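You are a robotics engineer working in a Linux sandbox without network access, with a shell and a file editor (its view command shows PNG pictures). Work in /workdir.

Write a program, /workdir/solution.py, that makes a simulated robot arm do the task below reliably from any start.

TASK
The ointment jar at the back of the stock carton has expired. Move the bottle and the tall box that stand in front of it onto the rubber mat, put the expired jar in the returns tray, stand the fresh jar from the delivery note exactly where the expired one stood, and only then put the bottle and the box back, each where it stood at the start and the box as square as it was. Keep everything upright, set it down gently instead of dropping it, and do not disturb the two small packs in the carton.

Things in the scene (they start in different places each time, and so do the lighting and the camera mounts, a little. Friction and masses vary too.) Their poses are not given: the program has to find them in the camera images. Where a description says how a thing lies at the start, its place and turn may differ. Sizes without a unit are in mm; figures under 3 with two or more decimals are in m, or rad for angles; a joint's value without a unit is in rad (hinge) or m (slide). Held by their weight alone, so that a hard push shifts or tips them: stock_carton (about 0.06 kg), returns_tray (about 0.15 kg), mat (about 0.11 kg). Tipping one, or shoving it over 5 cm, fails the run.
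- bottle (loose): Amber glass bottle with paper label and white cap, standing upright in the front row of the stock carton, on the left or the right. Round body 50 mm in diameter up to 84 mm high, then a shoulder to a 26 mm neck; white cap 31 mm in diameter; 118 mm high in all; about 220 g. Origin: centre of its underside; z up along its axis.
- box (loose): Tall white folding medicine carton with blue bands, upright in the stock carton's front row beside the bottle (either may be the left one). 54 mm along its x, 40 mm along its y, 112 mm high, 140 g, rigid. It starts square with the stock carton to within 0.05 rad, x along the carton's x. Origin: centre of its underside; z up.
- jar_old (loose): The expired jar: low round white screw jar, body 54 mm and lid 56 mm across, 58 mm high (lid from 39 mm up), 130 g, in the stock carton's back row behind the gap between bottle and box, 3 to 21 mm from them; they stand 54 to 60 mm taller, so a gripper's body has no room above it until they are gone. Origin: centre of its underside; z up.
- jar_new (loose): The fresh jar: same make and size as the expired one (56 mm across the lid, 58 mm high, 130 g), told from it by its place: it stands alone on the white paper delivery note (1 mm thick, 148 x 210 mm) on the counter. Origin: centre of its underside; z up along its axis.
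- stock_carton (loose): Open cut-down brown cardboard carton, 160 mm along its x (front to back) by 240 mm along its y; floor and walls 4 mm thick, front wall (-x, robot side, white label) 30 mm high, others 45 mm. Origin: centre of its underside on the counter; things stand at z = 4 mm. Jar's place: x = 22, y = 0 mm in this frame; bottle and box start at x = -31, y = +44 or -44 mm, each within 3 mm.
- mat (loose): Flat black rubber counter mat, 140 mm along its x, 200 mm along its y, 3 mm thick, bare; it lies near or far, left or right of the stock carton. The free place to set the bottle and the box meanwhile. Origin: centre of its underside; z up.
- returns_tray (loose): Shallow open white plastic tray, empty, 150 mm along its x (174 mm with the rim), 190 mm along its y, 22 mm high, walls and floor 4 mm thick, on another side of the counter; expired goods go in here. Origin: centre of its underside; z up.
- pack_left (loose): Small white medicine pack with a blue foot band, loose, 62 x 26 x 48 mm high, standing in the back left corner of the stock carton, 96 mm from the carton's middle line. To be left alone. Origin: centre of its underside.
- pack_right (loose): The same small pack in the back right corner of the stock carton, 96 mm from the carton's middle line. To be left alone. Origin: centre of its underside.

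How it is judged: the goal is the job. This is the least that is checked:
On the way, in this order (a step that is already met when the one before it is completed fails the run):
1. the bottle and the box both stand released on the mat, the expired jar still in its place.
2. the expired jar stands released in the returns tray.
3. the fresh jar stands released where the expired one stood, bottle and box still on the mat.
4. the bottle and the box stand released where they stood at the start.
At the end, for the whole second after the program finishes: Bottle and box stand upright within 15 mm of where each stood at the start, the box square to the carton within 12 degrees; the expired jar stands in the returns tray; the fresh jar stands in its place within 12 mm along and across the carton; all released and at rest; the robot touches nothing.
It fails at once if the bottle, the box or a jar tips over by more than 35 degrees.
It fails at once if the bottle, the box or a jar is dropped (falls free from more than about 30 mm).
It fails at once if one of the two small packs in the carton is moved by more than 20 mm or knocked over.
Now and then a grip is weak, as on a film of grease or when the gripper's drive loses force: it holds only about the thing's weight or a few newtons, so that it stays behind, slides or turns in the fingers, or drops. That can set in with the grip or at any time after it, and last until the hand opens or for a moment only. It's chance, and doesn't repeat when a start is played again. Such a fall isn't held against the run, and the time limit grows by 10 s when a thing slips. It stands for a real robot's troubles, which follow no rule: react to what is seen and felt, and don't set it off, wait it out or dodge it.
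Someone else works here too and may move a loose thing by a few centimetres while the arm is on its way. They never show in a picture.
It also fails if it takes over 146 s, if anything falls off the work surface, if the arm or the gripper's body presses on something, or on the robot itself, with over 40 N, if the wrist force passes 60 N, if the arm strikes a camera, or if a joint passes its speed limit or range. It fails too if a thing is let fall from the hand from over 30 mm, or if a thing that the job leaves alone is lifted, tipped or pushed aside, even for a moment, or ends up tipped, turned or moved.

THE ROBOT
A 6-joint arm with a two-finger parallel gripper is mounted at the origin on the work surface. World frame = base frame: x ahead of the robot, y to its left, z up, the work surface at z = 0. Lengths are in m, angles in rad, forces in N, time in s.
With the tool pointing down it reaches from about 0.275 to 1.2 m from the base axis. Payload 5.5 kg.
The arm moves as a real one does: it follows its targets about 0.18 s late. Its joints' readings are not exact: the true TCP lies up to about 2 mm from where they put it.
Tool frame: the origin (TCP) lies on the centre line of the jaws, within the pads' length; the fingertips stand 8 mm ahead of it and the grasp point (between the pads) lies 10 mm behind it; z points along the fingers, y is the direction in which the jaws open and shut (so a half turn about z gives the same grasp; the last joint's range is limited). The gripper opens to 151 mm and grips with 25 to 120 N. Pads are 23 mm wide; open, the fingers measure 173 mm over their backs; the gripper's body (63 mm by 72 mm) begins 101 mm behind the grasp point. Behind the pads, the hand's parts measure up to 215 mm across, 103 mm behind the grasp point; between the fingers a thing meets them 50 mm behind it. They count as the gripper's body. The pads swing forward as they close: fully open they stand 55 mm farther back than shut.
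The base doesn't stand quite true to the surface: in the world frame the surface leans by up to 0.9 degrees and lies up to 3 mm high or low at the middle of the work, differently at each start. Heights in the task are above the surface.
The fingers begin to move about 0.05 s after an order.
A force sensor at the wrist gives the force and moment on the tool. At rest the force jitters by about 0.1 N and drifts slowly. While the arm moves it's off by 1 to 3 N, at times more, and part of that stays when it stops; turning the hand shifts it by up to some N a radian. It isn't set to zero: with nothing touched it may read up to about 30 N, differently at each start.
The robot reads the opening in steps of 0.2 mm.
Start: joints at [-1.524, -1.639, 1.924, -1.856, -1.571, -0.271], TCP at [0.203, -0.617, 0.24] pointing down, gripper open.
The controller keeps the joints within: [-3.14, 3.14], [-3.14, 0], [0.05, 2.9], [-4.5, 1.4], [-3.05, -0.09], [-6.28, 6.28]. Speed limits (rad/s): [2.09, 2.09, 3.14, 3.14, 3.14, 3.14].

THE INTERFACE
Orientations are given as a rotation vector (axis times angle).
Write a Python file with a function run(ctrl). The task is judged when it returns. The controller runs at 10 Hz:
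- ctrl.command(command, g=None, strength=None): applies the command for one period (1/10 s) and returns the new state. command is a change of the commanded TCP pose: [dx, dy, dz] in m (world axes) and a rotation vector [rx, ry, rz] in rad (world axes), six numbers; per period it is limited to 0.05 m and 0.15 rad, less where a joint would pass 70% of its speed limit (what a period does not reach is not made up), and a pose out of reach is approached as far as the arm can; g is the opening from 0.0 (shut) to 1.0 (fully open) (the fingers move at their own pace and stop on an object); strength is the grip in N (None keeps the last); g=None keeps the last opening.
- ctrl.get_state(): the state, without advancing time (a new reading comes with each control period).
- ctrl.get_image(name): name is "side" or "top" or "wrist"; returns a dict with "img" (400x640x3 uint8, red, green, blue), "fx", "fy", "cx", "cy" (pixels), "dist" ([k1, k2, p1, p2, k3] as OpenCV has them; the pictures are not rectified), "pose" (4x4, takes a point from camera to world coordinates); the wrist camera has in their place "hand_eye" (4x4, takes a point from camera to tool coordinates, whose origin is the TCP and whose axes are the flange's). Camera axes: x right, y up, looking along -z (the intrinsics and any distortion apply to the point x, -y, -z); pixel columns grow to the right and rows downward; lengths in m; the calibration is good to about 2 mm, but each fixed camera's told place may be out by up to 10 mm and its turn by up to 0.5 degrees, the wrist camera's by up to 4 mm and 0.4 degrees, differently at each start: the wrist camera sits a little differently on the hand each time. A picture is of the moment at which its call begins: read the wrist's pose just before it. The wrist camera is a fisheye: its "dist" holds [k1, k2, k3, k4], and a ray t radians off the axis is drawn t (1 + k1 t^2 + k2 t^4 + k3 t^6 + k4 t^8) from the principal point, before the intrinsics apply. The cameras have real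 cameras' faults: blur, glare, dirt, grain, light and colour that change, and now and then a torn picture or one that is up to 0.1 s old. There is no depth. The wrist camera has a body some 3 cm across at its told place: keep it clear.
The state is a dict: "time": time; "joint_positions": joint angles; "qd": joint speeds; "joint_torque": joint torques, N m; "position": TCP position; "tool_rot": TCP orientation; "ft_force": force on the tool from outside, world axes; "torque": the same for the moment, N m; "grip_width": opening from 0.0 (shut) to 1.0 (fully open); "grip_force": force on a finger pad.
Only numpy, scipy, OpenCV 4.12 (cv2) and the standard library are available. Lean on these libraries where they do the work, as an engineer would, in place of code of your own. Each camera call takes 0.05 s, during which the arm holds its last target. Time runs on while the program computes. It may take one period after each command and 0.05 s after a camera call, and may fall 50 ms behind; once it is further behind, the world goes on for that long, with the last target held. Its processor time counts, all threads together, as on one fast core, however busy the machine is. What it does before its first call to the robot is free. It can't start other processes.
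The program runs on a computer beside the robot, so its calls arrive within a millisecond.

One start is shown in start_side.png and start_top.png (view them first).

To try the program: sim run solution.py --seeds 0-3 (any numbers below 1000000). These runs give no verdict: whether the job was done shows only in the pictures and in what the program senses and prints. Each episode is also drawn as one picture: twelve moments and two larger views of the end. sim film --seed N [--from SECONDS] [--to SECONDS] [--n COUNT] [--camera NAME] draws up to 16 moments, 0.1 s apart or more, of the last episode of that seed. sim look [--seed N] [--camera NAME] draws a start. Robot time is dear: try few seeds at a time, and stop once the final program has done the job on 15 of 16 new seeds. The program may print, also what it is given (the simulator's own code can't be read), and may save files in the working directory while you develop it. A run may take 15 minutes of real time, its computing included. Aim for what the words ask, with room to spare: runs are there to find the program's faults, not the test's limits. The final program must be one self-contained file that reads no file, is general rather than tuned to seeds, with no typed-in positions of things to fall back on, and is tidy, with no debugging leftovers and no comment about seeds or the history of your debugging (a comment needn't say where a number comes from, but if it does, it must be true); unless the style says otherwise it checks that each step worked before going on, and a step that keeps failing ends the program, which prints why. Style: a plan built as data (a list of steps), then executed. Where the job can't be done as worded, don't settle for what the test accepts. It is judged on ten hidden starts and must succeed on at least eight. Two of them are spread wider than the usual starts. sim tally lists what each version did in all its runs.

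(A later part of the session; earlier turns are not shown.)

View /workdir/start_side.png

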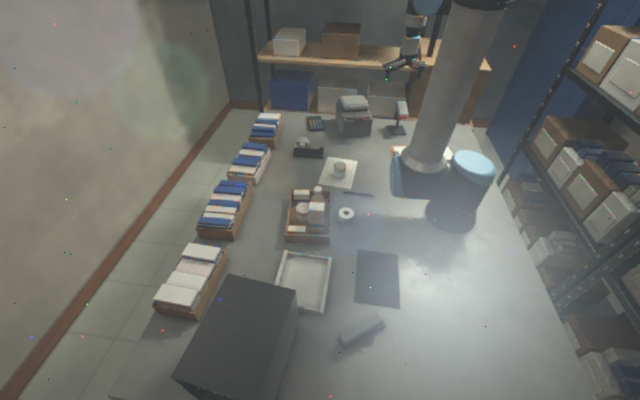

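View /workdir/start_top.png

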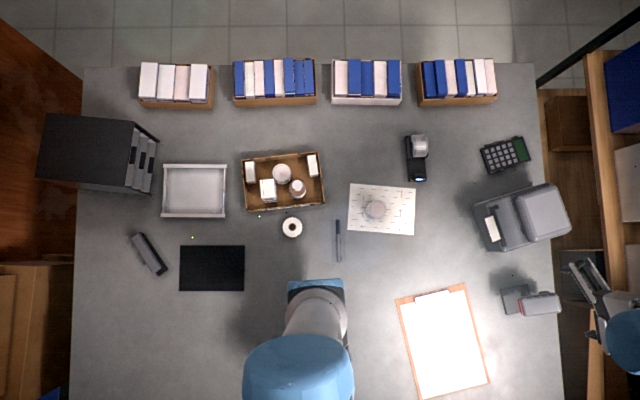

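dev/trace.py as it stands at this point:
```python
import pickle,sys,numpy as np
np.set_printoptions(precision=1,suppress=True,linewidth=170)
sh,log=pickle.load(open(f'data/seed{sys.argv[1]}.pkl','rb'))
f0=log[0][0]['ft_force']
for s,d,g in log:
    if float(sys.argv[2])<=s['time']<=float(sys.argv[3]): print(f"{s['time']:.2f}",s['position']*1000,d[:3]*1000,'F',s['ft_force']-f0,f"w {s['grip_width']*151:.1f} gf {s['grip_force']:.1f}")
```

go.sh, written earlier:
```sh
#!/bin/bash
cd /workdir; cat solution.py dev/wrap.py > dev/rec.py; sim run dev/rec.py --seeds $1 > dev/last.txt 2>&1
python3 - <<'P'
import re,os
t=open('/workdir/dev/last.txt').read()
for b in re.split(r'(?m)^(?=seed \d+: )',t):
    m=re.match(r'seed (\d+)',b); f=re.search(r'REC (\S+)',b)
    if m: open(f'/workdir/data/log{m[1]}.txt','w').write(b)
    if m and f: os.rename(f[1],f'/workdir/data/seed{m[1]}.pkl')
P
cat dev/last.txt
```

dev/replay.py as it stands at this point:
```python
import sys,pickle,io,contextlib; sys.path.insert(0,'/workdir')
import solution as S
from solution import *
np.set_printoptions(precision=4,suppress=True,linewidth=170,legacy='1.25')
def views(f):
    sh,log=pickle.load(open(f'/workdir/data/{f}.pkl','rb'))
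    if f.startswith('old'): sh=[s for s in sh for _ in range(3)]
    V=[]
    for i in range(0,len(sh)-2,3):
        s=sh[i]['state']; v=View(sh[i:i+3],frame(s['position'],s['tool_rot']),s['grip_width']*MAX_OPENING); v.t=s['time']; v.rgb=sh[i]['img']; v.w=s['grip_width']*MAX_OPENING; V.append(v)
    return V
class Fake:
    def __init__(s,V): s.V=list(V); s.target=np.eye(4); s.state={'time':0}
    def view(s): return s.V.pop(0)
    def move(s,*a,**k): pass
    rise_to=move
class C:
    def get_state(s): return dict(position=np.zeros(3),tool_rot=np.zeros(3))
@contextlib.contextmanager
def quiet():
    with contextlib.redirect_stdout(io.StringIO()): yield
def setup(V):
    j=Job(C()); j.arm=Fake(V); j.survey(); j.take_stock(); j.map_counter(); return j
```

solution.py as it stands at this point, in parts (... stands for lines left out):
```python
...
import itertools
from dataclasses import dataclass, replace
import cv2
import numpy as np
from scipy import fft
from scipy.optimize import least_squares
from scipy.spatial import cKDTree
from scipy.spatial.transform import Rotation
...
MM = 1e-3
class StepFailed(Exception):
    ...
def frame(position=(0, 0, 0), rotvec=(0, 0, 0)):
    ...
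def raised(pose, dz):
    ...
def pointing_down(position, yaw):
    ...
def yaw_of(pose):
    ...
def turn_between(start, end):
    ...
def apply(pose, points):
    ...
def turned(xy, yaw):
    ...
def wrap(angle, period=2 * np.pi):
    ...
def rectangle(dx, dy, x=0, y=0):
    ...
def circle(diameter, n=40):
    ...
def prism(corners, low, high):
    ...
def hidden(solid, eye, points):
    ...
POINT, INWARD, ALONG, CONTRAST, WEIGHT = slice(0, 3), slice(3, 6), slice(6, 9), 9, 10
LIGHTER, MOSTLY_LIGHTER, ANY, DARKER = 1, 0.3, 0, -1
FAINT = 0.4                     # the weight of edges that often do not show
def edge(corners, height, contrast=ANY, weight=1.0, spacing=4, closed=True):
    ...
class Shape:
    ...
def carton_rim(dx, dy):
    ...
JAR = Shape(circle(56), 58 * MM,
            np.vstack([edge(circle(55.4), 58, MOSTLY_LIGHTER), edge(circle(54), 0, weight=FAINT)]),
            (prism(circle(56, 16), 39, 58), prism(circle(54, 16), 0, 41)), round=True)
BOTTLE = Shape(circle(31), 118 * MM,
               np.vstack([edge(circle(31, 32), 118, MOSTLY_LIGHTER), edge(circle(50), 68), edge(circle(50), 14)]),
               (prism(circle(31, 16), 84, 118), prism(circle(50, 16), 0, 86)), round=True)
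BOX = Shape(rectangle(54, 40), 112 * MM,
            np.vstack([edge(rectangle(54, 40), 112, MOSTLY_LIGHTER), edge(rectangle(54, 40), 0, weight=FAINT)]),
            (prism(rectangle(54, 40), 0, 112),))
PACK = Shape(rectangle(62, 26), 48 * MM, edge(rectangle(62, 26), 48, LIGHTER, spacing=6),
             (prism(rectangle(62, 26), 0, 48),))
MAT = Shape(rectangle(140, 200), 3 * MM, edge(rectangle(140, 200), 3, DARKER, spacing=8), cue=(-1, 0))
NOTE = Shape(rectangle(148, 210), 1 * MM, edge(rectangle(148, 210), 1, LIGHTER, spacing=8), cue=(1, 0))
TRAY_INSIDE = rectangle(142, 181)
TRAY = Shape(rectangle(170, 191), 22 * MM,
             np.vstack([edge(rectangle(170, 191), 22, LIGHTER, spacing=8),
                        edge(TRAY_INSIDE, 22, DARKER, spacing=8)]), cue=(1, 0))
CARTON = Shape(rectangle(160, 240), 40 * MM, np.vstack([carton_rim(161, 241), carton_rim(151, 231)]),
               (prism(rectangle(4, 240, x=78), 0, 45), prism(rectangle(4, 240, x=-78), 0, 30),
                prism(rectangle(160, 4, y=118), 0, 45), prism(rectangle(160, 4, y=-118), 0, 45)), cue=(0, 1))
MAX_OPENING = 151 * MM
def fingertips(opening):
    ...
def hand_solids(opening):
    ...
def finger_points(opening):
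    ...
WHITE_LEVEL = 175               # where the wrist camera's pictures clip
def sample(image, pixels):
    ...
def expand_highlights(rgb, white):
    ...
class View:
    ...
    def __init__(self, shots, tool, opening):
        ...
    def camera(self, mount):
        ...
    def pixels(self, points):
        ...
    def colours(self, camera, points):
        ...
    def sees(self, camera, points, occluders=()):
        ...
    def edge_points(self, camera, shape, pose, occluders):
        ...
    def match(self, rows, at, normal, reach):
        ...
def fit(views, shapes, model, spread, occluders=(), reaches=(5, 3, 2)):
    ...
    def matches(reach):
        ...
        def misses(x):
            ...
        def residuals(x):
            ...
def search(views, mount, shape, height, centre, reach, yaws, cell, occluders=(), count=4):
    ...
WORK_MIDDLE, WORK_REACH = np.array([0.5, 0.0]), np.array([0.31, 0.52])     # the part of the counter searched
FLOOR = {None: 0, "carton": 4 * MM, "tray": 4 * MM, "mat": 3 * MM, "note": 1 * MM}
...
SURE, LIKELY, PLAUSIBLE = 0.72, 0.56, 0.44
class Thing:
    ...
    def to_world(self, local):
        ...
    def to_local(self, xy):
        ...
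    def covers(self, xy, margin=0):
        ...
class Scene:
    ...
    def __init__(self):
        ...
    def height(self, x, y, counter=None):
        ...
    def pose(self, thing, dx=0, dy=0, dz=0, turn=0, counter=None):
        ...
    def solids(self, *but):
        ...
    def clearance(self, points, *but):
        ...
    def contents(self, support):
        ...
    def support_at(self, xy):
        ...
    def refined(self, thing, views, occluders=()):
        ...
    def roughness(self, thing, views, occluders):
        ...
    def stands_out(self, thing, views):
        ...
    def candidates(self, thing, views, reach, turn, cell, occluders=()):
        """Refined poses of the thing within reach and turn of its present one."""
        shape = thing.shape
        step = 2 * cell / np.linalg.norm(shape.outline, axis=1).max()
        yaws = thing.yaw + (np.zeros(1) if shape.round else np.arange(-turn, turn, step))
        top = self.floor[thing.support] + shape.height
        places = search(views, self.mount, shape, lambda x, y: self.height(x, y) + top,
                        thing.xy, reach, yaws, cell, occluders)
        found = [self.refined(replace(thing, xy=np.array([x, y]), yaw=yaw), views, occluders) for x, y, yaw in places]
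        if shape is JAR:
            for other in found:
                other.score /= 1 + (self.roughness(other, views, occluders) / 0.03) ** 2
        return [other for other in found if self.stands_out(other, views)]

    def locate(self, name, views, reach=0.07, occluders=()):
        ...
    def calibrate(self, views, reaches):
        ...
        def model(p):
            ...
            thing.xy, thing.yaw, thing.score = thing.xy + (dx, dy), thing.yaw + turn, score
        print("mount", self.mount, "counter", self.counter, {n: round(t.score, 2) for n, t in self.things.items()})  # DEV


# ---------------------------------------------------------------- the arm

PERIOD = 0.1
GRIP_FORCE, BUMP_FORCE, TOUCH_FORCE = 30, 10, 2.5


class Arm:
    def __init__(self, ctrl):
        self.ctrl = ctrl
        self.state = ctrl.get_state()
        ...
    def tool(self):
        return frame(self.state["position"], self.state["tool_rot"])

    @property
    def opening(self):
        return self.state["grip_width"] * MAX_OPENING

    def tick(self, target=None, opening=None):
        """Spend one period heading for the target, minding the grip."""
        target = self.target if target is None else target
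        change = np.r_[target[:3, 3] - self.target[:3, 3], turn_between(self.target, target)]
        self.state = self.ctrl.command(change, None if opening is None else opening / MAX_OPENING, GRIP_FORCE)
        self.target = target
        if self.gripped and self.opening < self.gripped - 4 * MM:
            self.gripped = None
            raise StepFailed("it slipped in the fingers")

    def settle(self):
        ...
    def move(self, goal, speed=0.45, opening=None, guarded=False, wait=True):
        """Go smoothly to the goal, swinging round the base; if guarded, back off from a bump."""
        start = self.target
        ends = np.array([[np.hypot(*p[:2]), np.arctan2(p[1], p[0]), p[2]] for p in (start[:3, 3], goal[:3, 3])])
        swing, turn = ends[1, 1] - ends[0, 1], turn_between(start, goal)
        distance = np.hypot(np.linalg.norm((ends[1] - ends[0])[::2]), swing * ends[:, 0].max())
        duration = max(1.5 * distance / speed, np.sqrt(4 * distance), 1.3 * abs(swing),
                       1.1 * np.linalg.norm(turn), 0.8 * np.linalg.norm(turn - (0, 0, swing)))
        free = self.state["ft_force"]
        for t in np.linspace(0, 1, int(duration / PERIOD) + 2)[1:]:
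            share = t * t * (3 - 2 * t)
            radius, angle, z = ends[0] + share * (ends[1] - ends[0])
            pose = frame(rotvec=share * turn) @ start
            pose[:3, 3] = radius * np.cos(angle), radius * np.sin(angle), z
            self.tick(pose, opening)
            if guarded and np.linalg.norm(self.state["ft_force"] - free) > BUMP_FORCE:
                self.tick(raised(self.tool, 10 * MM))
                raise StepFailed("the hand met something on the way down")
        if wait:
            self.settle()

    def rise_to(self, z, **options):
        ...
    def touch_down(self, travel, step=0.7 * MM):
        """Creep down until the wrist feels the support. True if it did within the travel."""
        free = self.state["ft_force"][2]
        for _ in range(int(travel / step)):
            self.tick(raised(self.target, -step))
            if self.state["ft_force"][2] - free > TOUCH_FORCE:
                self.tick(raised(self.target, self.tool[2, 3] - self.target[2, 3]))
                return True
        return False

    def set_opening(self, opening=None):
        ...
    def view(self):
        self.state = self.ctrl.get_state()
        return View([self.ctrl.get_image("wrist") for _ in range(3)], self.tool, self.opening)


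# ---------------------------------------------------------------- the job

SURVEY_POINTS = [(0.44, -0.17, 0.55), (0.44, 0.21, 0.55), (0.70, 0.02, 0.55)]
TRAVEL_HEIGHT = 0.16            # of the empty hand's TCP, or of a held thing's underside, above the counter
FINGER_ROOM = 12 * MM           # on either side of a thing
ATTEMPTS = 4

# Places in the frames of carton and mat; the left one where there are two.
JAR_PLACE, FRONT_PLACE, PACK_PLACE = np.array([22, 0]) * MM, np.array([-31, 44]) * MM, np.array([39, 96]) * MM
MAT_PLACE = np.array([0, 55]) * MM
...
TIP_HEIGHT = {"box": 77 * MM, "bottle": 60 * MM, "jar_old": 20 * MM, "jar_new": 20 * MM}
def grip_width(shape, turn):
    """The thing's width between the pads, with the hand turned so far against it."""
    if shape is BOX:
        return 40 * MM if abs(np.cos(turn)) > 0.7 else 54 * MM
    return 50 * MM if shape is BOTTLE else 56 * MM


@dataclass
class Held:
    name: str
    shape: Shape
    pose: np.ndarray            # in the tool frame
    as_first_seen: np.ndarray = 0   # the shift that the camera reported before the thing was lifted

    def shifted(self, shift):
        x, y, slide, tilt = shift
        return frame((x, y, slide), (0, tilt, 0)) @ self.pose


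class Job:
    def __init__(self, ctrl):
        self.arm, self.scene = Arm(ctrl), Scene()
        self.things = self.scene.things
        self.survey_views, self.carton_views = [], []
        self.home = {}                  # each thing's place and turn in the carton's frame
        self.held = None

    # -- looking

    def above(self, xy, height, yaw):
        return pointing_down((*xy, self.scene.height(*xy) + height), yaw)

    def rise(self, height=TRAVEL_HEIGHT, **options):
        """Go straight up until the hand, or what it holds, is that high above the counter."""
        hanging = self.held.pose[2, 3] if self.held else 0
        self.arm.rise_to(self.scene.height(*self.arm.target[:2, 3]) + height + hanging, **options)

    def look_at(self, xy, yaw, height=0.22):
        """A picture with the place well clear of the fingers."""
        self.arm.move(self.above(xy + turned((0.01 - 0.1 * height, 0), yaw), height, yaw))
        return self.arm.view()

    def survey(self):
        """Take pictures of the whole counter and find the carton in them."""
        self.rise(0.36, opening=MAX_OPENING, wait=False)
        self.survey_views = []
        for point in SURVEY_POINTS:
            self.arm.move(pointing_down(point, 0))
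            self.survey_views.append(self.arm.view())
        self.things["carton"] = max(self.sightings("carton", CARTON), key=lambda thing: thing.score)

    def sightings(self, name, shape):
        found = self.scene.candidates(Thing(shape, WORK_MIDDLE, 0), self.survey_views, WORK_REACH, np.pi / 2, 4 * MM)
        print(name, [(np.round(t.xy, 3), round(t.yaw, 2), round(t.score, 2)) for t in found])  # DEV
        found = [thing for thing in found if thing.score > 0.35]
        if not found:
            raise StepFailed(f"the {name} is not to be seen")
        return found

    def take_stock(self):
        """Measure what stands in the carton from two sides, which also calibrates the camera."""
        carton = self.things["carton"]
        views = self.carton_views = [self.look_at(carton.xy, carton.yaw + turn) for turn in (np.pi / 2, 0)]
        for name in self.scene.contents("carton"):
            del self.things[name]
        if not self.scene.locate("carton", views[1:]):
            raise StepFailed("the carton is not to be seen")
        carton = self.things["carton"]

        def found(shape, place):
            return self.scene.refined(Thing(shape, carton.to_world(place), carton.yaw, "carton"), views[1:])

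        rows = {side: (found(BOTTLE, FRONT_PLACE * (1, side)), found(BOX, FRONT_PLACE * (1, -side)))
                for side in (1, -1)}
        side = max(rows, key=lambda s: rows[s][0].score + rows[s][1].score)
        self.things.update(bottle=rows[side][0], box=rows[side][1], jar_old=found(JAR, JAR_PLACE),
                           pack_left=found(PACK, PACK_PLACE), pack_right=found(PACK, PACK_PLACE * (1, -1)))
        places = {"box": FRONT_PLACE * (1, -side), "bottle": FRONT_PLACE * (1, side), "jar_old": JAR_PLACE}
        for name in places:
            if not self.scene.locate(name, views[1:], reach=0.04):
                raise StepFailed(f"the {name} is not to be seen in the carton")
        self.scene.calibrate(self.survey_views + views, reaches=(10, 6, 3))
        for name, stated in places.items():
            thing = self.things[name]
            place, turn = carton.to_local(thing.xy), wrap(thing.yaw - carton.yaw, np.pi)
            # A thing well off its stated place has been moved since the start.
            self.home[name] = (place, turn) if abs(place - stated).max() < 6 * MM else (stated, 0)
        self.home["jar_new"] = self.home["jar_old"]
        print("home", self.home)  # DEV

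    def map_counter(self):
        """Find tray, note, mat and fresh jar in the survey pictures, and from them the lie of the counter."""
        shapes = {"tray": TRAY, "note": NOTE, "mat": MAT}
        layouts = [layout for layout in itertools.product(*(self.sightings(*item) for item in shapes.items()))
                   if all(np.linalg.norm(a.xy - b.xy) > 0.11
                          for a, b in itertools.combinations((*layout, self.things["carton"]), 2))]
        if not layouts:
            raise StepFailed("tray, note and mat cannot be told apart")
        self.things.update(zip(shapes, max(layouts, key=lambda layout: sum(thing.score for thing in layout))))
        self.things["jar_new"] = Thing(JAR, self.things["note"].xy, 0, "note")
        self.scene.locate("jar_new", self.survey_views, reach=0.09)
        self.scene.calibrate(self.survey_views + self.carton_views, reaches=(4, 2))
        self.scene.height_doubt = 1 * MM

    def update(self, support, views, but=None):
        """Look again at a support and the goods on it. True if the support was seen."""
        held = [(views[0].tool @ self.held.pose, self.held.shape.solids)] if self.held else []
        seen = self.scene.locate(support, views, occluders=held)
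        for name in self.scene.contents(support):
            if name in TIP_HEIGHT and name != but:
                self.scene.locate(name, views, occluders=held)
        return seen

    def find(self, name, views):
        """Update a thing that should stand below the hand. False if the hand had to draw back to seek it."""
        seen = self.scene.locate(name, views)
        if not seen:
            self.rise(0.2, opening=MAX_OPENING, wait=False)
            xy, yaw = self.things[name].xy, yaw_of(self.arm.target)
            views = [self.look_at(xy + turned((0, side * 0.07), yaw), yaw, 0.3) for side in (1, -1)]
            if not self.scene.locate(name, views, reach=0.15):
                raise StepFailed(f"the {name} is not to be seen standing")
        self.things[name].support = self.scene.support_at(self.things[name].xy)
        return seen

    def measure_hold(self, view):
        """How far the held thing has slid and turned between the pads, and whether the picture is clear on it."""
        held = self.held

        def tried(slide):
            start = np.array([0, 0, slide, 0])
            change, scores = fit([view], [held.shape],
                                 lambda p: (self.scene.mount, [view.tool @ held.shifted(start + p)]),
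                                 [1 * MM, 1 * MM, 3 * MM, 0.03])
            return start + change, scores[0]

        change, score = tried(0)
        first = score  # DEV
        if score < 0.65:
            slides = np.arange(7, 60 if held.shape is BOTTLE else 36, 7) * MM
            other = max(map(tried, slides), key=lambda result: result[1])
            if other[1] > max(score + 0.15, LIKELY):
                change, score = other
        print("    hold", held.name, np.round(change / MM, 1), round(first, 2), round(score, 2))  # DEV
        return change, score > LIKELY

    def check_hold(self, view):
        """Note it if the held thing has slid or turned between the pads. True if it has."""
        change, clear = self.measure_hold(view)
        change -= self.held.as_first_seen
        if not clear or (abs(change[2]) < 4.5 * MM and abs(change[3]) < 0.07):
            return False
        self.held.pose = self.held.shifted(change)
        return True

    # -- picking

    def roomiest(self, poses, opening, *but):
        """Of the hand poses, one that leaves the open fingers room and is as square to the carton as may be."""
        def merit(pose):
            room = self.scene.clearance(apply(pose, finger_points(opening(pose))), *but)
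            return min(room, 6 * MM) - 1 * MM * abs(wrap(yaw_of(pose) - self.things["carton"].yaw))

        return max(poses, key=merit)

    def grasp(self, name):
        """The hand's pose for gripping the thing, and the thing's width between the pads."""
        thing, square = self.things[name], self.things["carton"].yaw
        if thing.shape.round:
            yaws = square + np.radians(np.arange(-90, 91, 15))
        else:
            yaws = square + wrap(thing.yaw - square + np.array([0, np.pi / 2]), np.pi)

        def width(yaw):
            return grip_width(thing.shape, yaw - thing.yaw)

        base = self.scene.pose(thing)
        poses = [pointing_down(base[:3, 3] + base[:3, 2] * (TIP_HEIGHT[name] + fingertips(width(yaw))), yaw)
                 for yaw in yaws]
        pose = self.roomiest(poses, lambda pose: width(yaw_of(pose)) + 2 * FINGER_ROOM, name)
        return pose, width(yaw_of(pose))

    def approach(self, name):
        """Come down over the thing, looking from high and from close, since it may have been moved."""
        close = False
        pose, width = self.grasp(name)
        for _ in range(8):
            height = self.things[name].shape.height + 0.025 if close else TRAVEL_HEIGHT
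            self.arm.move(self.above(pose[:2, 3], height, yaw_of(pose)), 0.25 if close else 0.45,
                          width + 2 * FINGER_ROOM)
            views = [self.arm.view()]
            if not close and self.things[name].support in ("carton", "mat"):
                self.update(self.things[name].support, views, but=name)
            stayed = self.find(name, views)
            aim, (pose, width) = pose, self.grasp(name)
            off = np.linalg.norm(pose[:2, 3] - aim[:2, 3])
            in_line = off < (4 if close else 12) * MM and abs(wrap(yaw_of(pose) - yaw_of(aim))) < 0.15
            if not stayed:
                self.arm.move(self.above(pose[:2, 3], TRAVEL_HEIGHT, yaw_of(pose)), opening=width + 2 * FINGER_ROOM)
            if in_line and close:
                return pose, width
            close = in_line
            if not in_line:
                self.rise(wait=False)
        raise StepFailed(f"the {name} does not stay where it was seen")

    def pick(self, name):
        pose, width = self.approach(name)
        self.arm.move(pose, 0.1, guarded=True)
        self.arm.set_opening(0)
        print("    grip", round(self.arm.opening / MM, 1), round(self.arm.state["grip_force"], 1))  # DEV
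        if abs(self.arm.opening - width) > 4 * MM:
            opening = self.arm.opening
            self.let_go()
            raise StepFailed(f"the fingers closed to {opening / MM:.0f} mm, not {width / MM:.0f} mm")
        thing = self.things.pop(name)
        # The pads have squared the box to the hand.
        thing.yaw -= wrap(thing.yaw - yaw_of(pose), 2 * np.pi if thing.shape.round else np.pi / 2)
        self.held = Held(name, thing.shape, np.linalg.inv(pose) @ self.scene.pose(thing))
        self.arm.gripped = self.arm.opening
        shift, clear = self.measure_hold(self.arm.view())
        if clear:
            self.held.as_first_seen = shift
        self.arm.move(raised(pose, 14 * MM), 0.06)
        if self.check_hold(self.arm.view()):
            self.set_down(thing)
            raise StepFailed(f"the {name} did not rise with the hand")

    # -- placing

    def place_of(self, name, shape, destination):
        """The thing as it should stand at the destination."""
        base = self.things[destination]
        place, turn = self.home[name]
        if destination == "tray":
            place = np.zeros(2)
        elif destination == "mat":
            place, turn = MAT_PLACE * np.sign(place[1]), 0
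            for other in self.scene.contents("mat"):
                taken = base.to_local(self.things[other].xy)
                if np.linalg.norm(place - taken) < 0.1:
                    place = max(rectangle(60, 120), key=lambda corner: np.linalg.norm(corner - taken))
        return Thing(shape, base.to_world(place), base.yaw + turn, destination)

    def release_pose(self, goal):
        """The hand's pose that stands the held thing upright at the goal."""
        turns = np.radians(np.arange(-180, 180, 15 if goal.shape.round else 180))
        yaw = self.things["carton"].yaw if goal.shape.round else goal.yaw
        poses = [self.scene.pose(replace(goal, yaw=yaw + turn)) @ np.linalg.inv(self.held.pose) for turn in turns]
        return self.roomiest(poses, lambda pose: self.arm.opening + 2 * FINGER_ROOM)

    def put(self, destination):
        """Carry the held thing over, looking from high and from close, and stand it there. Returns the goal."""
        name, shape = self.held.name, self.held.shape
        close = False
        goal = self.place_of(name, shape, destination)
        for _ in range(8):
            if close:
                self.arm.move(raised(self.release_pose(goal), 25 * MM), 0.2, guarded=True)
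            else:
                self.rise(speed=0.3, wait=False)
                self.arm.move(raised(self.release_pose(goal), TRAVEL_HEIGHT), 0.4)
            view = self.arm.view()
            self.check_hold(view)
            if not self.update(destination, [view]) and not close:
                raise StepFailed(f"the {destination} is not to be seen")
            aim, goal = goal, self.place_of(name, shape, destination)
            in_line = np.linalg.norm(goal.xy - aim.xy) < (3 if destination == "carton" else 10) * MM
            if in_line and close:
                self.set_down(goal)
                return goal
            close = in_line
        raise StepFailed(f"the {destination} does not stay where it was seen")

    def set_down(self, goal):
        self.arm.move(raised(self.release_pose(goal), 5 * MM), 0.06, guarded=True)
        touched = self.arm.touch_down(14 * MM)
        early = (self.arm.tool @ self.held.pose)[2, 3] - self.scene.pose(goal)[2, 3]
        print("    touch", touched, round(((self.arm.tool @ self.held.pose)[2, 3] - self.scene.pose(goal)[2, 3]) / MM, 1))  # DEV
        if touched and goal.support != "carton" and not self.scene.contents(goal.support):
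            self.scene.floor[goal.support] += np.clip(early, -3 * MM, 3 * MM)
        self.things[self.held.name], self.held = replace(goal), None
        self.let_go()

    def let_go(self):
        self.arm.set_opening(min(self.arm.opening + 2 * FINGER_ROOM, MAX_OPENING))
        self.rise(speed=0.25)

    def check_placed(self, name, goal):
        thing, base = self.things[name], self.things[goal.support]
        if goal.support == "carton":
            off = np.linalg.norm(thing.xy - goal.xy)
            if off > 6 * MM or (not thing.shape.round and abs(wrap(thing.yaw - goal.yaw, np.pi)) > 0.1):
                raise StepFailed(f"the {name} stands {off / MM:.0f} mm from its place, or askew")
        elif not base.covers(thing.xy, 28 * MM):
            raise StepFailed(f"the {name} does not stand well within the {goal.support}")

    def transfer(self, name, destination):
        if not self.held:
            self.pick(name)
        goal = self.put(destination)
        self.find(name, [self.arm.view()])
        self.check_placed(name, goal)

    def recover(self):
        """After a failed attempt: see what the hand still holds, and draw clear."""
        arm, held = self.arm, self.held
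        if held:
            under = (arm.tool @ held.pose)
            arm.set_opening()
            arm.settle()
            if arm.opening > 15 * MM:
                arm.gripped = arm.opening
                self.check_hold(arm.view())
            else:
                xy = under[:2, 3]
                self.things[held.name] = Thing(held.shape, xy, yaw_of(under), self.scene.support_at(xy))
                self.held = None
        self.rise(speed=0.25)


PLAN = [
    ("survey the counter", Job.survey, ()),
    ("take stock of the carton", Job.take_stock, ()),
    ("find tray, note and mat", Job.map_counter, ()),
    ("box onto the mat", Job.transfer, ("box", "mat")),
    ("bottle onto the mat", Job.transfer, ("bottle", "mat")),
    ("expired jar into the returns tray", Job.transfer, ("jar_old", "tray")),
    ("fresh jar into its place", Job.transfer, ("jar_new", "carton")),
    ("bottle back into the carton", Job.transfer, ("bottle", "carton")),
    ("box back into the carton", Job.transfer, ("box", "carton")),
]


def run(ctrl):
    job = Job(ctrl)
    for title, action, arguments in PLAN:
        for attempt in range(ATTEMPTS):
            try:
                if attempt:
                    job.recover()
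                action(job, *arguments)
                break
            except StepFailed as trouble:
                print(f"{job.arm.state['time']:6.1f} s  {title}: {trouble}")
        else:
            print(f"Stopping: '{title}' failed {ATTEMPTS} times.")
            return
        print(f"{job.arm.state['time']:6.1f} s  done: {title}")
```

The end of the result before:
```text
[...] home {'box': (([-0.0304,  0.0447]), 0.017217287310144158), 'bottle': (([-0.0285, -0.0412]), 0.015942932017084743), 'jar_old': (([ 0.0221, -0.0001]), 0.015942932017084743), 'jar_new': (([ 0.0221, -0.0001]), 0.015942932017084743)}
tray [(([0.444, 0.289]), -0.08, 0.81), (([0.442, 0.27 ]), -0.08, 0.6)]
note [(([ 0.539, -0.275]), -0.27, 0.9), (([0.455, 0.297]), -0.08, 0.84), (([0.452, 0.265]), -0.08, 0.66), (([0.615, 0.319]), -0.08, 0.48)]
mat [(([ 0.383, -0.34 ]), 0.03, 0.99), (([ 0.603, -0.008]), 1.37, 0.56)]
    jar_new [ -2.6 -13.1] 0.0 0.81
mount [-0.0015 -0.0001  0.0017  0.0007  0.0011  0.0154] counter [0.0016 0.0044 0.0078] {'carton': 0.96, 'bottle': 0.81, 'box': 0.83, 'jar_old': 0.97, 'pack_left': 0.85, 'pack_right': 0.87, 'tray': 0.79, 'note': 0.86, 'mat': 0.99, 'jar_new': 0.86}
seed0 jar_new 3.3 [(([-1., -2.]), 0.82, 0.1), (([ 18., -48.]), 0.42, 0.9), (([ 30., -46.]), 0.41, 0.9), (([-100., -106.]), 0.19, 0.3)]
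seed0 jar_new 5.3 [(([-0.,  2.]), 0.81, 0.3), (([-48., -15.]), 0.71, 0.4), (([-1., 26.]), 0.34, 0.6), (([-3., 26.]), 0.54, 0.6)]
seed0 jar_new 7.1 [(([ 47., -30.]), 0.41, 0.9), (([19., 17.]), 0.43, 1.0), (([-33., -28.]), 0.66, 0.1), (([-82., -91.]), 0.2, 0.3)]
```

```bash
cd /workdir; python3 dev/trace.py 2 22.2 26.5 | cut -c1-32 | awk 'NR%2'; echo; python3 dev/trace.py 3 21.5 26 | cut -c1-32| awk 'NR%2'; grep -m1 -B0 "mat \[(" data/log2.txt data/log3.txt | cut -c1-90
```

```text
22.22 [654.4 107.4 243.4] [  8.2
22.42 [669.4  53.1 243.5] [  6.2
22.62 [681.9 -17.2 243.4] [  2. 
22.82 [686.8 -87.  243.1] [ -0.9
23.02 [ 685.9 -138.1  242.9] [-0
23.22 [ 684.5 -157.4  242.8] [0.
23.42 [ 684.3 -160.2  242.9] [0.
23.77 [ 684.2 -160.6  242.7] [-0
23.97 [ 684.4 -160.8  235.3] [ -
24.17 [ 684.5 -161.   212.3] [ -
24.37 [ 684.4 -161.2  179. ] [ -
24.57 [ 684.2 -161.4  144.6] [ -
24.77 [ 683.9 -161.5  119.1] [-0
24.97 [ 683.7 -161.5  109.4] [0.
25.17 [ 683.8 -161.6  108.1] [0.
25.59 [ 683.6 -161.5  111.5] [ 0
25.79 [ 683.8 -161.5  137.1] [ 0
25.99 [ 684.3 -161.8  180.8] [ 0
26.19 [ 684.5 -161.9  220.9] [0.
26.39 [ 686.9 -163.2  237.8] [ 8

21.52 [557.7  71.6 104.7] [ 0.  
21.73 [558.   71.6 132.2] [ 0.  
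21.93 [558.7  71.4 179.2] [ 0.  
22.12 [558.8  71.4 222.2] [0.  0
22.32 [559.3  68.1 239.9] [  3.5
22.52 [565.   43.5 242.5] [  4.8
22.73 [573.8  -6.5 242.9] [  2.2
22.93 [578.6 -72.6 243.2] [ -2.1
23.12 [ 575.5 -141.3  243.3] [ -
23.32 [ 566.8 -198.   243.5] [ -
23.52 [ 559.6 -229.   243.5] [0.
23.73 [ 557.7 -236.   243.6] [0.
24.19 [ 557.3 -236.6  243.5] [-2
24.39 [ 553.2 -230.2  243.5] [-4
24.59 [ 546.6 -219.7  243.5] [0.
24.79 [ 544.6 -216.7  243.5] [0.
25.22 [ 544.4 -216.4  241.5] [ 0
25.42 [ 544.5 -216.4  226.1] [  
25.62 [ 544.7 -216.6  196.9] [  
25.82 [ 544.6 -216.6  161.9] [  
data/log2.txt:    mat [(array([ 0.681, -0.215]), -0.07, 1.0), (array([ 0.713, -0.188]), -1
--
data/log3.txt:    mat [(array([ 0.557, -0.292]), -0.03, 1.0), (array([ 0.849, -0.474]), 0.
```

```bash
cd /workdir; python3 - <<'E'
s=open('solution.py').read()
def R(a,b,n=1):
    global s
    assert s.count(a)>=1,a
    s=s.replace(a,b)
def between(a,b,new):
    global s
    i=s.index(a); j=s.index(b,i); s=s[:i]+new+s[j:]
R("(self.roughness(other, views, occluders) / 0.03) ** 2","(self.roughness(other, views, occluders) / 0.022) ** 4")

# arm: weak grip
R("GRIP_FORCE, BUMP_FORCE, TOUCH_FORCE = 30, 10, 2.5","GRIP_FORCE, TIGHT_GRIP_FORCE = 30, 70\nBUMP_FORCE, TOUCH_FORCE = 10, 2.5")
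R("""    def tick(self, target=None, opening=None):
        \"\"\"Spend one period heading for the target, minding the grip.\"\"\"
""","""    @property
    def weak(self):
        \"\"\"Whether the pads press on the held thing far less than they should.\"\"\"
        return bool(self.gripped) and self.state["grip_force"] < GRIP_FORCE / 2

    def tick(self, target=None, opening=None):
        \"\"\"Spend one period heading for the target, tightening a weak grip and noticing a lost one.\"\"\"
""")
R("""        self.state = self.ctrl.command(change, None if opening is None else opening / MAX_OPENING, GRIP_FORCE)
""","""        self.state = self.ctrl.command(change, None if opening is None else opening / MAX_OPENING,
                                       TIGHT_GRIP_FORCE if self.weak else GRIP_FORCE)
""")
R("""        free = self.state["ft_force"]
        for t in""","""        if self.weak:
            duration *= 1.4
        free = self.state["ft_force"]
        for t in""")

between("    def survey(self):","    def update(self, support",'''    def find_everything(self):
        """Start afresh and measure the whole scene; each new try looks from other points."""
        self.scene = Scene()
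        self.things = self.scene.things
        self.rise(0.36, opening=MAX_OPENING, wait=False)
        shift = next(self.survey_shifts)
        overview = []
        for point in SURVEY_POINTS:
            self.arm.move(pointing_down(np.add(point, shift), 0))
            overview.append(self.arm.view())
        carton = max(self.sightings("carton", CARTON, overview, np.pi / 3), key=lambda thing: thing.score)
        self.things["carton"] = carton
        close_ups = [self.look_at(carton.xy, carton.yaw + turn) for turn in (np.pi / 2, 0)]
        self.take_stock(overview, close_ups)
        self.map_counter(overview, close_ups)

    def sightings(self, name, shape, overview, turn=np.pi / 2):
        found = self.scene.candidates(Thing(shape, WORK_MIDDLE, 0), overview, WORK_REACH, turn, 4 * MM)
        print(name, [(np.round(t.xy, 3), round(t.yaw, 2), round(t.score, 2)) for t in found])  # DEV
        found = [thing for thing in found if thing.score > PLAUSIBLE]
        if not found:
            raise StepFailed(f"the {name} is not to be seen")
        return found

    def take_stock(self, overview, close_ups):
        """Measure what stands in the carton; seeing it from two sides also calibrates the camera."""
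        square_on, first_seen = close_ups[-1:], self.things["carton"].xy
        if not self.scene.locate("carton", square_on) or np.linalg.norm(self.things["carton"].xy - first_seen) > 0.015:
            raise StepFailed("the carton is not where it was first seen")
        carton = self.things["carton"]

        def found(shape, place):
            return self.scene.refined(Thing(shape, carton.to_world(place), carton.yaw, "carton"), square_on)

        rows = {side: (found(BOTTLE, FRONT_PLACE * (1, side)), found(BOX, FRONT_PLACE * (1, -side)))
                for side in (1, -1)}
        side = max(rows, key=lambda s: rows[s][0].score + rows[s][1].score)
        self.things.update(bottle=rows[side][0], box=rows[side][1], jar_old=found(JAR, JAR_PLACE),
                           pack_left=found(PACK, PACK_PLACE), pack_right=found(PACK, PACK_PLACE * (1, -1)))
        places = {"box": FRONT_PLACE * (1, -side), "bottle": FRONT_PLACE * (1, side), "jar_old": JAR_PLACE}
        for name in places:
            self.scene.locate(name, square_on, reach=0.04)
        self.scene.calibrate(overview + close_ups, reaches=(10, 6, 3))
        for name, stated in places.items():
            thing = self.things[name]
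            if min(self.scene.refined(thing, [view]).score for view in close_ups) < PLAUSIBLE:
                raise StepFailed(f"the {name} is not to be seen in the carton")
            place, turn = carton.to_local(thing.xy), wrap(thing.yaw - carton.yaw, np.pi)
            # A thing well off its stated place has been moved since the start.
            self.home[name] = (place, turn) if abs(place - stated).max() < 7 * MM else (stated, 0)
        self.home["jar_new"] = self.home["jar_old"]
        print("home", self.home)  # DEV

    def map_counter(self, overview, close_ups):
        """Find tray, note, mat and fresh jar, and from them the lie of the counter."""
        shapes = {"tray": TRAY, "note": NOTE, "mat": MAT}
        options = [self.sightings(name, shape, overview) for name, shape in shapes.items()]
        layouts = [layout for layout in itertools.product(*options)
                   if all(np.linalg.norm(a.xy - b.xy) > 0.11
                          for a, b in itertools.combinations((*layout, self.things["carton"]), 2))]
        if not layouts:
            raise StepFailed("tray, note and mat cannot be told apart")
        self.things.update(zip(shapes, max(layouts, key=lambda layout: sum(thing.score for thing in layout))))
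        jars = self.scene.candidates(Thing(JAR, self.things["note"].xy, 0, "note"), overview, 0.08, 0, 1.5 * MM)
        self.things["jar_new"] = max(jars, key=lambda jar: jar.score)
        print("jars", [(np.round(t.xy - self.things["note"].xy, 3), round(t.score, 2)) for t in jars])  # DEV
        if self.things["jar_new"].score < PLAUSIBLE:
            raise StepFailed("there is no jar to be seen on the note")
        self.scene.calibrate(overview + close_ups, reaches=(4, 2))
        self.scene.height_doubt = 1 * MM

''')
R("        self.survey_views, self.carton_views = [], []\n","        self.survey_shifts = itertools.cycle(SURVEY_SHIFTS)\n")
R("TRAVEL_HEIGHT = 0.16","SURVEY_SHIFTS = [(0, 0, 0), (-0.07, 0.06, -0.05), (0.05, -0.08, -0.1)]\nTRAVEL_HEIGHT = 0.16")
R("""    ("survey the counter", Job.survey, ()),
    ("take stock of the carton", Job.take_stock, ()),
    ("find tray, note and mat", Job.map_counter, ()),
""","""    ("find everything", Job.find_everything, ()),
""")
R("""    ("box back into the carton", Job.transfer, ("box", "carton")),
""","""    ("box back into the carton", Job.transfer, ("box", "carton")),
    ("inspect the carton", Job.inspect, ("jar_new", "bottle", "box")),
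""")
R("""    as_first_seen: np.ndarray = 0   # the shift that the camera reported before the thing was lifted
""","""    as_first_seen: np.ndarray = 0   # the shift that the camera reported before the thing was lifted
    slid: float = 0             # how far it has slid down since
""")
R("""        self.held.pose = self.held.shifted(change)
""","""        self.held.pose = self.held.shifted(change)
        self.held.slid += change[2]
""")
between("    def pick(self, name):","PLAN = [",'''    def pick(self, name):
        """Grip the thing and lift it a little, to see that it comes along."""
        pose, width = self.approach(name)
        self.arm.move(pose, 0.1, guarded=True)
        self.arm.set_opening(0)
        print("    grip", round(self.arm.opening / MM, 1), round(self.arm.state["grip_force"], 1))  # DEV
        thing = self.things[name]
        # The pads have squared the box to the hand.
        thing.yaw -= wrap(thing.yaw - yaw_of(pose), 2 * np.pi if thing.shape.round else np.pi / 2)
        held = Held(name, thing.shape, np.linalg.inv(pose) @ self.scene.pose(thing))
        shift, clear = self.measure_hold(held, self.arm.view())
        opening, force = self.arm.opening, self.arm.state["grip_force"]
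        if abs(opening - width) > 4 * MM or force < GRIP_FORCE / 2 or (clear and abs(shift[2]) > 12 * MM):
            self.let_go(width)
            raise StepFailed(f"no proper grip on the {name} ({opening / MM:.0f} mm, {force:.0f} N)")
        if clear:
            held.as_first_seen = shift
        del self.things[name]
        self.held, self.arm.gripped = held, opening
        self.arm.move(raised(pose, 14 * MM), 0.06)
        if self.check_hold(self.arm.view()) or self.arm.weak:
            self.set_down(thing)
            raise StepFailed(f"the grip on the {name} is weak")

    # -- placing

    def place_of(self, name, shape, destination):
        """The thing as it should stand at the destination."""
        base = self.things[destination]
        place, turn = self.home[name]
        if destination == "tray":
            place = np.zeros(2)
        elif destination == "mat":
            place, turn = MAT_PLACE * np.sign(place[1]), 0
            for other in self.scene.contents("mat"):
                taken = base.to_local(self.things[other].xy)
                if np.linalg.norm(place - taken) < 0.1:
                    place = max(rectangle(60, 120), key=lambda corner: np.linalg.norm(corner - taken))
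        return Thing(shape, base.to_world(place), base.yaw + turn, destination)

    def eased(self, goal):
        """The goal, moved by up to 2 mm if the thing would otherwise brush a neighbour on its way down."""
        outline = goal.shape.outline if goal.shape is not BOTTLE else circle(50)
        waist = np.vstack([edge(outline, 45, spacing=2)[:, POINT], np.c_[outline, np.full(len(outline), 45 * MM)]])

        def merit(shift):
            gap = self.scene.clearance(apply(self.scene.pose(goal, *shift), waist))
            return min(gap, 5 * MM) - 0.3 * np.linalg.norm(shift)

        return replace(goal, xy=goal.xy + max([np.zeros(2), *circle(2, 8), *circle(4, 8)], key=merit))

    def release_pose(self, goal):
        """The hand's pose that stands the held thing upright at the goal."""
        turns = np.radians(np.arange(-180, 180, 15 if goal.shape.round else 180))
        yaw = self.things["carton"].yaw if goal.shape.round else goal.yaw
        poses = [self.scene.pose(replace(goal, yaw=yaw + turn)) @ np.linalg.inv(self.held.pose) for turn in turns]
        return self.roomiest(poses, lambda pose: self.arm.opening + 2 * FINGER_ROOM)

    def put(self, destination):
        """Carry the held thing over, looking from high and from close, and stand it at the destination."""
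        name, shape = self.held.name, self.held.shape
        # In the carton the close look is taken above the jar's top, before the way gets narrow.
        close_height = 70 * MM if destination == "carton" and shape is not JAR else 25 * MM
        close = False
        goal = self.place_of(name, shape, destination)
        for _ in range(8):
            if close:
                self.arm.move(raised(self.release_pose(goal), close_height), 0.2, guarded=True)
            else:
                self.rise(speed=0.3, wait=False)
                self.arm.move(raised(self.release_pose(goal), TRAVEL_HEIGHT), 0.4)
            view = self.arm.view()
            self.check_hold(view)
            if not self.update(destination, [view]) and not close:
                self.seek_support(destination)
                goal = self.place_of(name, shape, destination)
                self.arm.move(raised(self.release_pose(goal), TRAVEL_HEIGHT), 0.4)
            aim, goal = goal, self.eased(self.place_of(name, shape, destination))
            in_line = np.linalg.norm(goal.xy - aim.xy) < (5 if destination == "carton" else 10) * MM
            if in_line and close:
                self.arm.move(raised(self.release_pose(goal), min(close_height, self.hanging_height(goal))))
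                return self.set_down(goal)
            close = in_line
        raise StepFailed(f"the {destination} does not stay where it was seen")

    def hanging_height(self, goal):
        """How far the held thing's underside is above the goal."""
        return (self.arm.target @ self.held.pose)[2, 3] - self.scene.pose(goal)[2, 3]

    def set_down(self, goal):
        """Lower the held thing until it is felt to stand, and let go."""
        height = min(self.hanging_height(goal), 5 * MM)
        self.arm.move(raised(self.release_pose(goal), height), 0.08, guarded=True)
        # A weak grip lets the thing slide back up unfelt, so the support may not be noticed at all.
        touched = self.arm.touch_down(height + (4 * MM if self.arm.weak else 9 * MM + max(self.held.slid, 0)))
        print("    touch", touched, round(self.hanging_height(goal) / MM, 1))  # DEV
        if touched and goal.support != "carton" and not self.scene.contents(goal.support):
            self.scene.floor[goal.support] += np.clip(self.hanging_height(goal), -3 * MM, 3 * MM)
        self.things[self.held.name], self.held = replace(goal), None
        self.let_go(self.arm.opening)

    def let_go(self, width):
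        self.arm.set_opening(max(width, self.arm.opening) + 2 * FINGER_ROOM)
        self.rise(speed=0.25)

    def is_placed(self, name, destination):
        thing = self.things[name]
        if destination != "carton":
            return self.things[destination].covers(thing.xy, (28 if destination == "mat" else 40) * MM)
        goal = self.place_of(name, thing.shape, destination)
        square = thing.shape.round or abs(wrap(thing.yaw - goal.yaw, np.pi)) < 0.1
        return square and np.linalg.norm(thing.xy - goal.xy) < 6 * MM

    # -- the steps

    def transfer(self, name, destination):
        """Move a thing, unless an earlier attempt has left it standing there, and see that it arrived."""
        if not self.held:
            if self.is_placed(name, destination):
                self.find(name, [self.arm.view()])
                if self.is_placed(name, destination):
                    return
            self.pick(name)
        self.put(destination)
        self.find(name, [self.arm.view()])
        if not self.is_placed(name, destination):
            raise StepFailed(f"the {name} does not stand in its place")

    def inspect(self, *names):
        carton = self.things["carton"]
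        views = [self.look_at(carton.xy, carton.yaw)]
        self.scene.locate("carton", views)
        for name in names:
            if not (self.scene.locate(name, views) and self.is_placed(name, "carton")):
                raise StepFailed(f"the {name} does not stand in its place")

    def recover(self):
        """After a failed attempt: see what the hand still holds, and draw clear."""
        arm, held = self.arm, self.held
        if held:
            last = arm.tool @ held.pose
            arm.set_opening()
            arm.settle()
            if arm.opening > 15 * MM:
                arm.gripped = arm.opening
                self.check_hold(arm.view())
            else:
                xy = last[:2, 3]
                self.things[held.name] = Thing(held.shape, xy, yaw_of(last), self.scene.support_at(xy))
                self.held = None
        self.rise(speed=0.25)


''')
R('''    def measure_hold(self, view):
        """How far the held thing has slid and turned between the pads, and whether the picture is clear on it."""
        held = self.held

        def tried(slide):
            start = np.array([0, 0, slide, 0])
''','''    def measure_hold(self, held, view):
        """How the thing has shifted between the pads (x, y, slide, tilt), and whether the picture is clear on it."""
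        def tried(slide, tilt=0):
            start = np.array([0, 0, slide, tilt])
''')
R("""            other = max(map(tried, slides), key=lambda result: result[1])
""","""            slides = np.arange(0, 60 if held.shape is BOTTLE else 36, 7) * MM
            tilts = (0, 0.15, -0.15) if score < PLAUSIBLE else (0,)
            other = max(itertools.starmap(tried, itertools.product(slides, tilts)), key=lambda result: result[1])
""")
R("            slides = np.arange(7, 60 if held.shape is BOTTLE else 36, 7) * MM\n","")
R("change, clear = self.measure_hold(view)","change, clear = self.measure_hold(self.held, view)")
R("    def find(self, name, views):",'''    def seek_support(self, name):
        """Draw back, so that the held thing hides none of the support, and look for it again."""
        support = self.things[name]
        view = self.look_at(support.xy - turned((0.04, 0), yaw_of(self.arm.target)), yaw_of(self.arm.target), 0.34)
        if not self.update(name, [view]):
            raise StepFailed(f"the {name} is not to be seen")

    def find(self, name, views):''')
open('solution.py','w').write(s)
s=open('dev/replay.py').read()
s=s.replace("j.survey(); j.take_stock(); j.map_counter()","j.find_everything()")
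open('dev/replay.py','w').write(s)
E
./go.sh 0,24,37
```

```text
seed 0: ran (105.74 s, 4.54 s of it while the program computed)
  peaks : {'wrist_N': 16.01, 'joint_speed': 0.41}
    jars [(([-0.002, -0.013]), 0.82), (([ 0.026, -0.056]), 0.22), (([ 0.018, -0.053]), 0.26), (([-0.054, -0.026]), 0.26)]
    ['carton [0.83, 0.58]', 'tray [0.8, 0.58]', 'note [0.9, 0.79]', 'mat [0.99, 0.49]']     mount [-0.0014 -0.0002  0.0017  0.0006  0.0008  0.0154] counter [0.0016 0.0051 0.0077] 
      12.2 s  done: find everythin
      28.8 s  done: box onto the m
      43.4 s  done: bottle onto th
      57.5 s  done: expired jar in
      72.9 s  done: fresh jar into
      88.2 s  done: bottle back in
     103.0 s  done: box back into 
     104.2 s  done: inspect the ca
seed 24: ran (105.21 s, 5.76 s of it while the program computed)
  peaks : {'wrist_N': 27.07, 'joint_speed': 0.42}; upsets: ['mat was moved 35 mm at 22.7 s']
    jars [(([0.007, 0.016]), 0.76), (([ 0.003, -0.018]), 0.25), (([ 0.02 , -0.031]), 0.18), (([ 0.006, -0.04 ]), 0.19)]
    ['carton [0.9, 0.56]', 'tray [0.81, 0.57]', 'note [0.93, 0.74]', 'mat [1.0, 0.45]']     mount [ 0.0029  0.0046  0.0003 -0.0029 -0.0007  0.0152] counter [-0.0012  0.0053  0.012 ] 
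      12.6 s  done: find everythin
        hold box [  0.6   0.2  -4.6 -35.6] 0.8 0.8
        mat [-32.1 -14.9] 0.0 1.0
        hold box [  0.7   0.2  -4.5 -30.4] 0.8 0.8
        box [ 1.4 -0.2] 0.012 0.57
      30.1 s  done: box onto the m
      44.6 s  done: bottle onto th
      59.9 s  done: expired jar in
      73.7 s  done: fresh jar into
      87.8 s  done: bottle back in
     102.3 s  done: box back into 
     103.5 s  done: inspect the ca
seed 37: ran (106.17 s, 4.67 s of it while the program computed)
  peaks : {'wrist_N': 28.37, 'joint_speed': 0.45}
        carton [-4.1  1.3] 0.001 0.93
    jars [(([-0.008, -0.012]), 0.86), (([-0.001,  0.014]), 0.38), (([-0.045,  0.068]), 0.32), (([ 0.063, -0.031]), 0.45)]
    ['carton [0.76, 0.58]', 'tray [0.85, 0.69]', 'note [1.0, 0.72]', 'mat [1.0, 0.37]']     mount [ 0.0013  0.001  -0.0015 -0.0051 -0.0051  0.0103] counter [-0.0017  0.0022 -0.0166] 
      12.7 s  done: find everythin
      29.4 s  done: box onto the m
      44.6 s  done: bottle onto th
      59.2 s  done: expired jar in
        hold jar_new [ -0.2   0.2  -1.3 -22. ] 0.53 0.53
      73.1 s  done: fresh jar into
      88.4 s  done: bottle back in
     103.4 s  done: box back into 
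     104.6 s  done: inspect the ca
3 run
```

```bash
cd /workdir; grep -h touch data/log{0,24,37}.txt | tr -s ' \n' ' '; cat > dev/peaks.py <<'E'
import pickle,sys,numpy as np
for n in sys.argv[1:]:
    sh,log=pickle.load(open(f'data/seed{n}.pkl','rb'))
    F=np.array([s['ft_force'] for s,d,g in log]); T=np.array([s['time'] for s,d,g in log])
    from scipy.ndimage import median_filter,maximum_filter1d
    D=np.linalg.norm(F-median_filter(F,(21,1)),axis=1)
    print(n,[(round(float(t),1),int(d)) for t,d,m in zip(T,D,maximum_filter1d(D,9)) if d==m and d>6])
E
python3 dev/peaks.py 0 24 37; python3 dev/trace.py 37 27 28.6; grep "seed 37 drawn" dev/last.txt
```

```bash
cd /workdir; cp $(grep "seed 37 drawn" dev/last.txt | sed 's/.*picture: //') z.png
```

View /workdir/z.png

```text
 touch True 2.0 touch True -0.2 touch True 1.5 touch True -0.0 touch True 1.1 touch True 0.7 touch True -0.4 touch True 0.2 touch True -0.8 touch True 0.7 touch True 0.6 touch True 0.5 touch True 2.4 touch True 0.4 touch True -0.6 touch True -0.2 touch True 0.4 touch True 0.5 0 [(27.3, 16), (41.8, 18), (55.8, 16), (71.2, 13), (78.3, 8), (86.6, 8), (92.9, 7), (101.5, 11)]
24 [(28.6, 23), (43.0, 28), (58.1, 14), (72.0, 15), (78.4, 10), (86.2, 11), (92.8, 6), (100.8, 10)]
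37 [(27.9, 30), (43.0, 15), (57.5, 14), (63.8, 8), (71.4, 14), (78.4, 9), (86.8, 10), (101.9, 13)]
27.08 [347.8 390.9  82.1] [0. 0. 0.] F [ 0.9 -1.8 -0.5] w 39.2 gf 30.5
27.18 [347.8 390.9  81.9] [0. 0. 0.] F [ 0.9 -1.8 -0.7] w 39.2 gf 30.5
27.28 [347.8 390.9  81.7] [ 0.   0.  -0.7] F [ 0.8 -1.9 -0.5] w 39.2 gf 30.5
27.38 [347.8 390.9  81.4] [ 0.   0.  -0.7] F [ 0.8 -1.9 -0.4] w 39.2 gf 30.5
27.48 [347.8 390.9  80.8] [ 0.   0.  -0.7] F [ 0.6 -1.9 -0.3] w 39.2 gf 30.5
27.58 [347.8 390.9  80.1] [ 0.   0.  -0.7] F [ 0.4 -1.7 -0.6] w 39.2 gf 30.5
27.68 [347.8 390.9  79.5] [ 0.   0.  -0.7] F [ 0.7 -1.8  0.2] w 39.2 gf 30.5
27.78 [348.2 391.   79.3] [ 0.   0.  -0.7] F [-5.9 -6.1 19.4] w 39.2 gf 32.7
27.88 [348.4 391.1  79.2] [0.  0.  1.6] F [-9.4 -8.5 27.6] w 39.2 gf 33.7
27.98 [348.1 391.1  79.1] [0. 0. 0.] F [ 1.  -1.7  0.8] w 45.7 gf 0.0
28.08 [347.9 391.   79.1] [0. 0. 0.] F [ 0.9 -1.7  0.9] w 61.6 gf 0.0
28.18 [347.9 391.   79.2] [0. 0. 0.] F [ 0.7 -1.7  0.6] w 63.3 gf 0.0
28.28 [347.9 391.   79.3] [0. 0. 0.] F [ 0.8 -1.7  0.5] w 63.3 gf 0.0
28.38 [347.8 390.9  79.6] [0.  0.  5.3] F [ 0.6 -1.8  0.4] w 63.3 gf 0.0
28.48 [347.7 390.8  82.7] [ 0.   0.  13.4] F [ 0.7 -1.6 -0. ] w 63.3 gf 0.0
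28.58 [347.7 390.9  91.2] [ 0.   0.  17.4] F [ 0.9 -1.6 -0.6] w 63.3 gf 0.0
seed 37 drawn, picture: /workdir/pics/film_19_37.png
```

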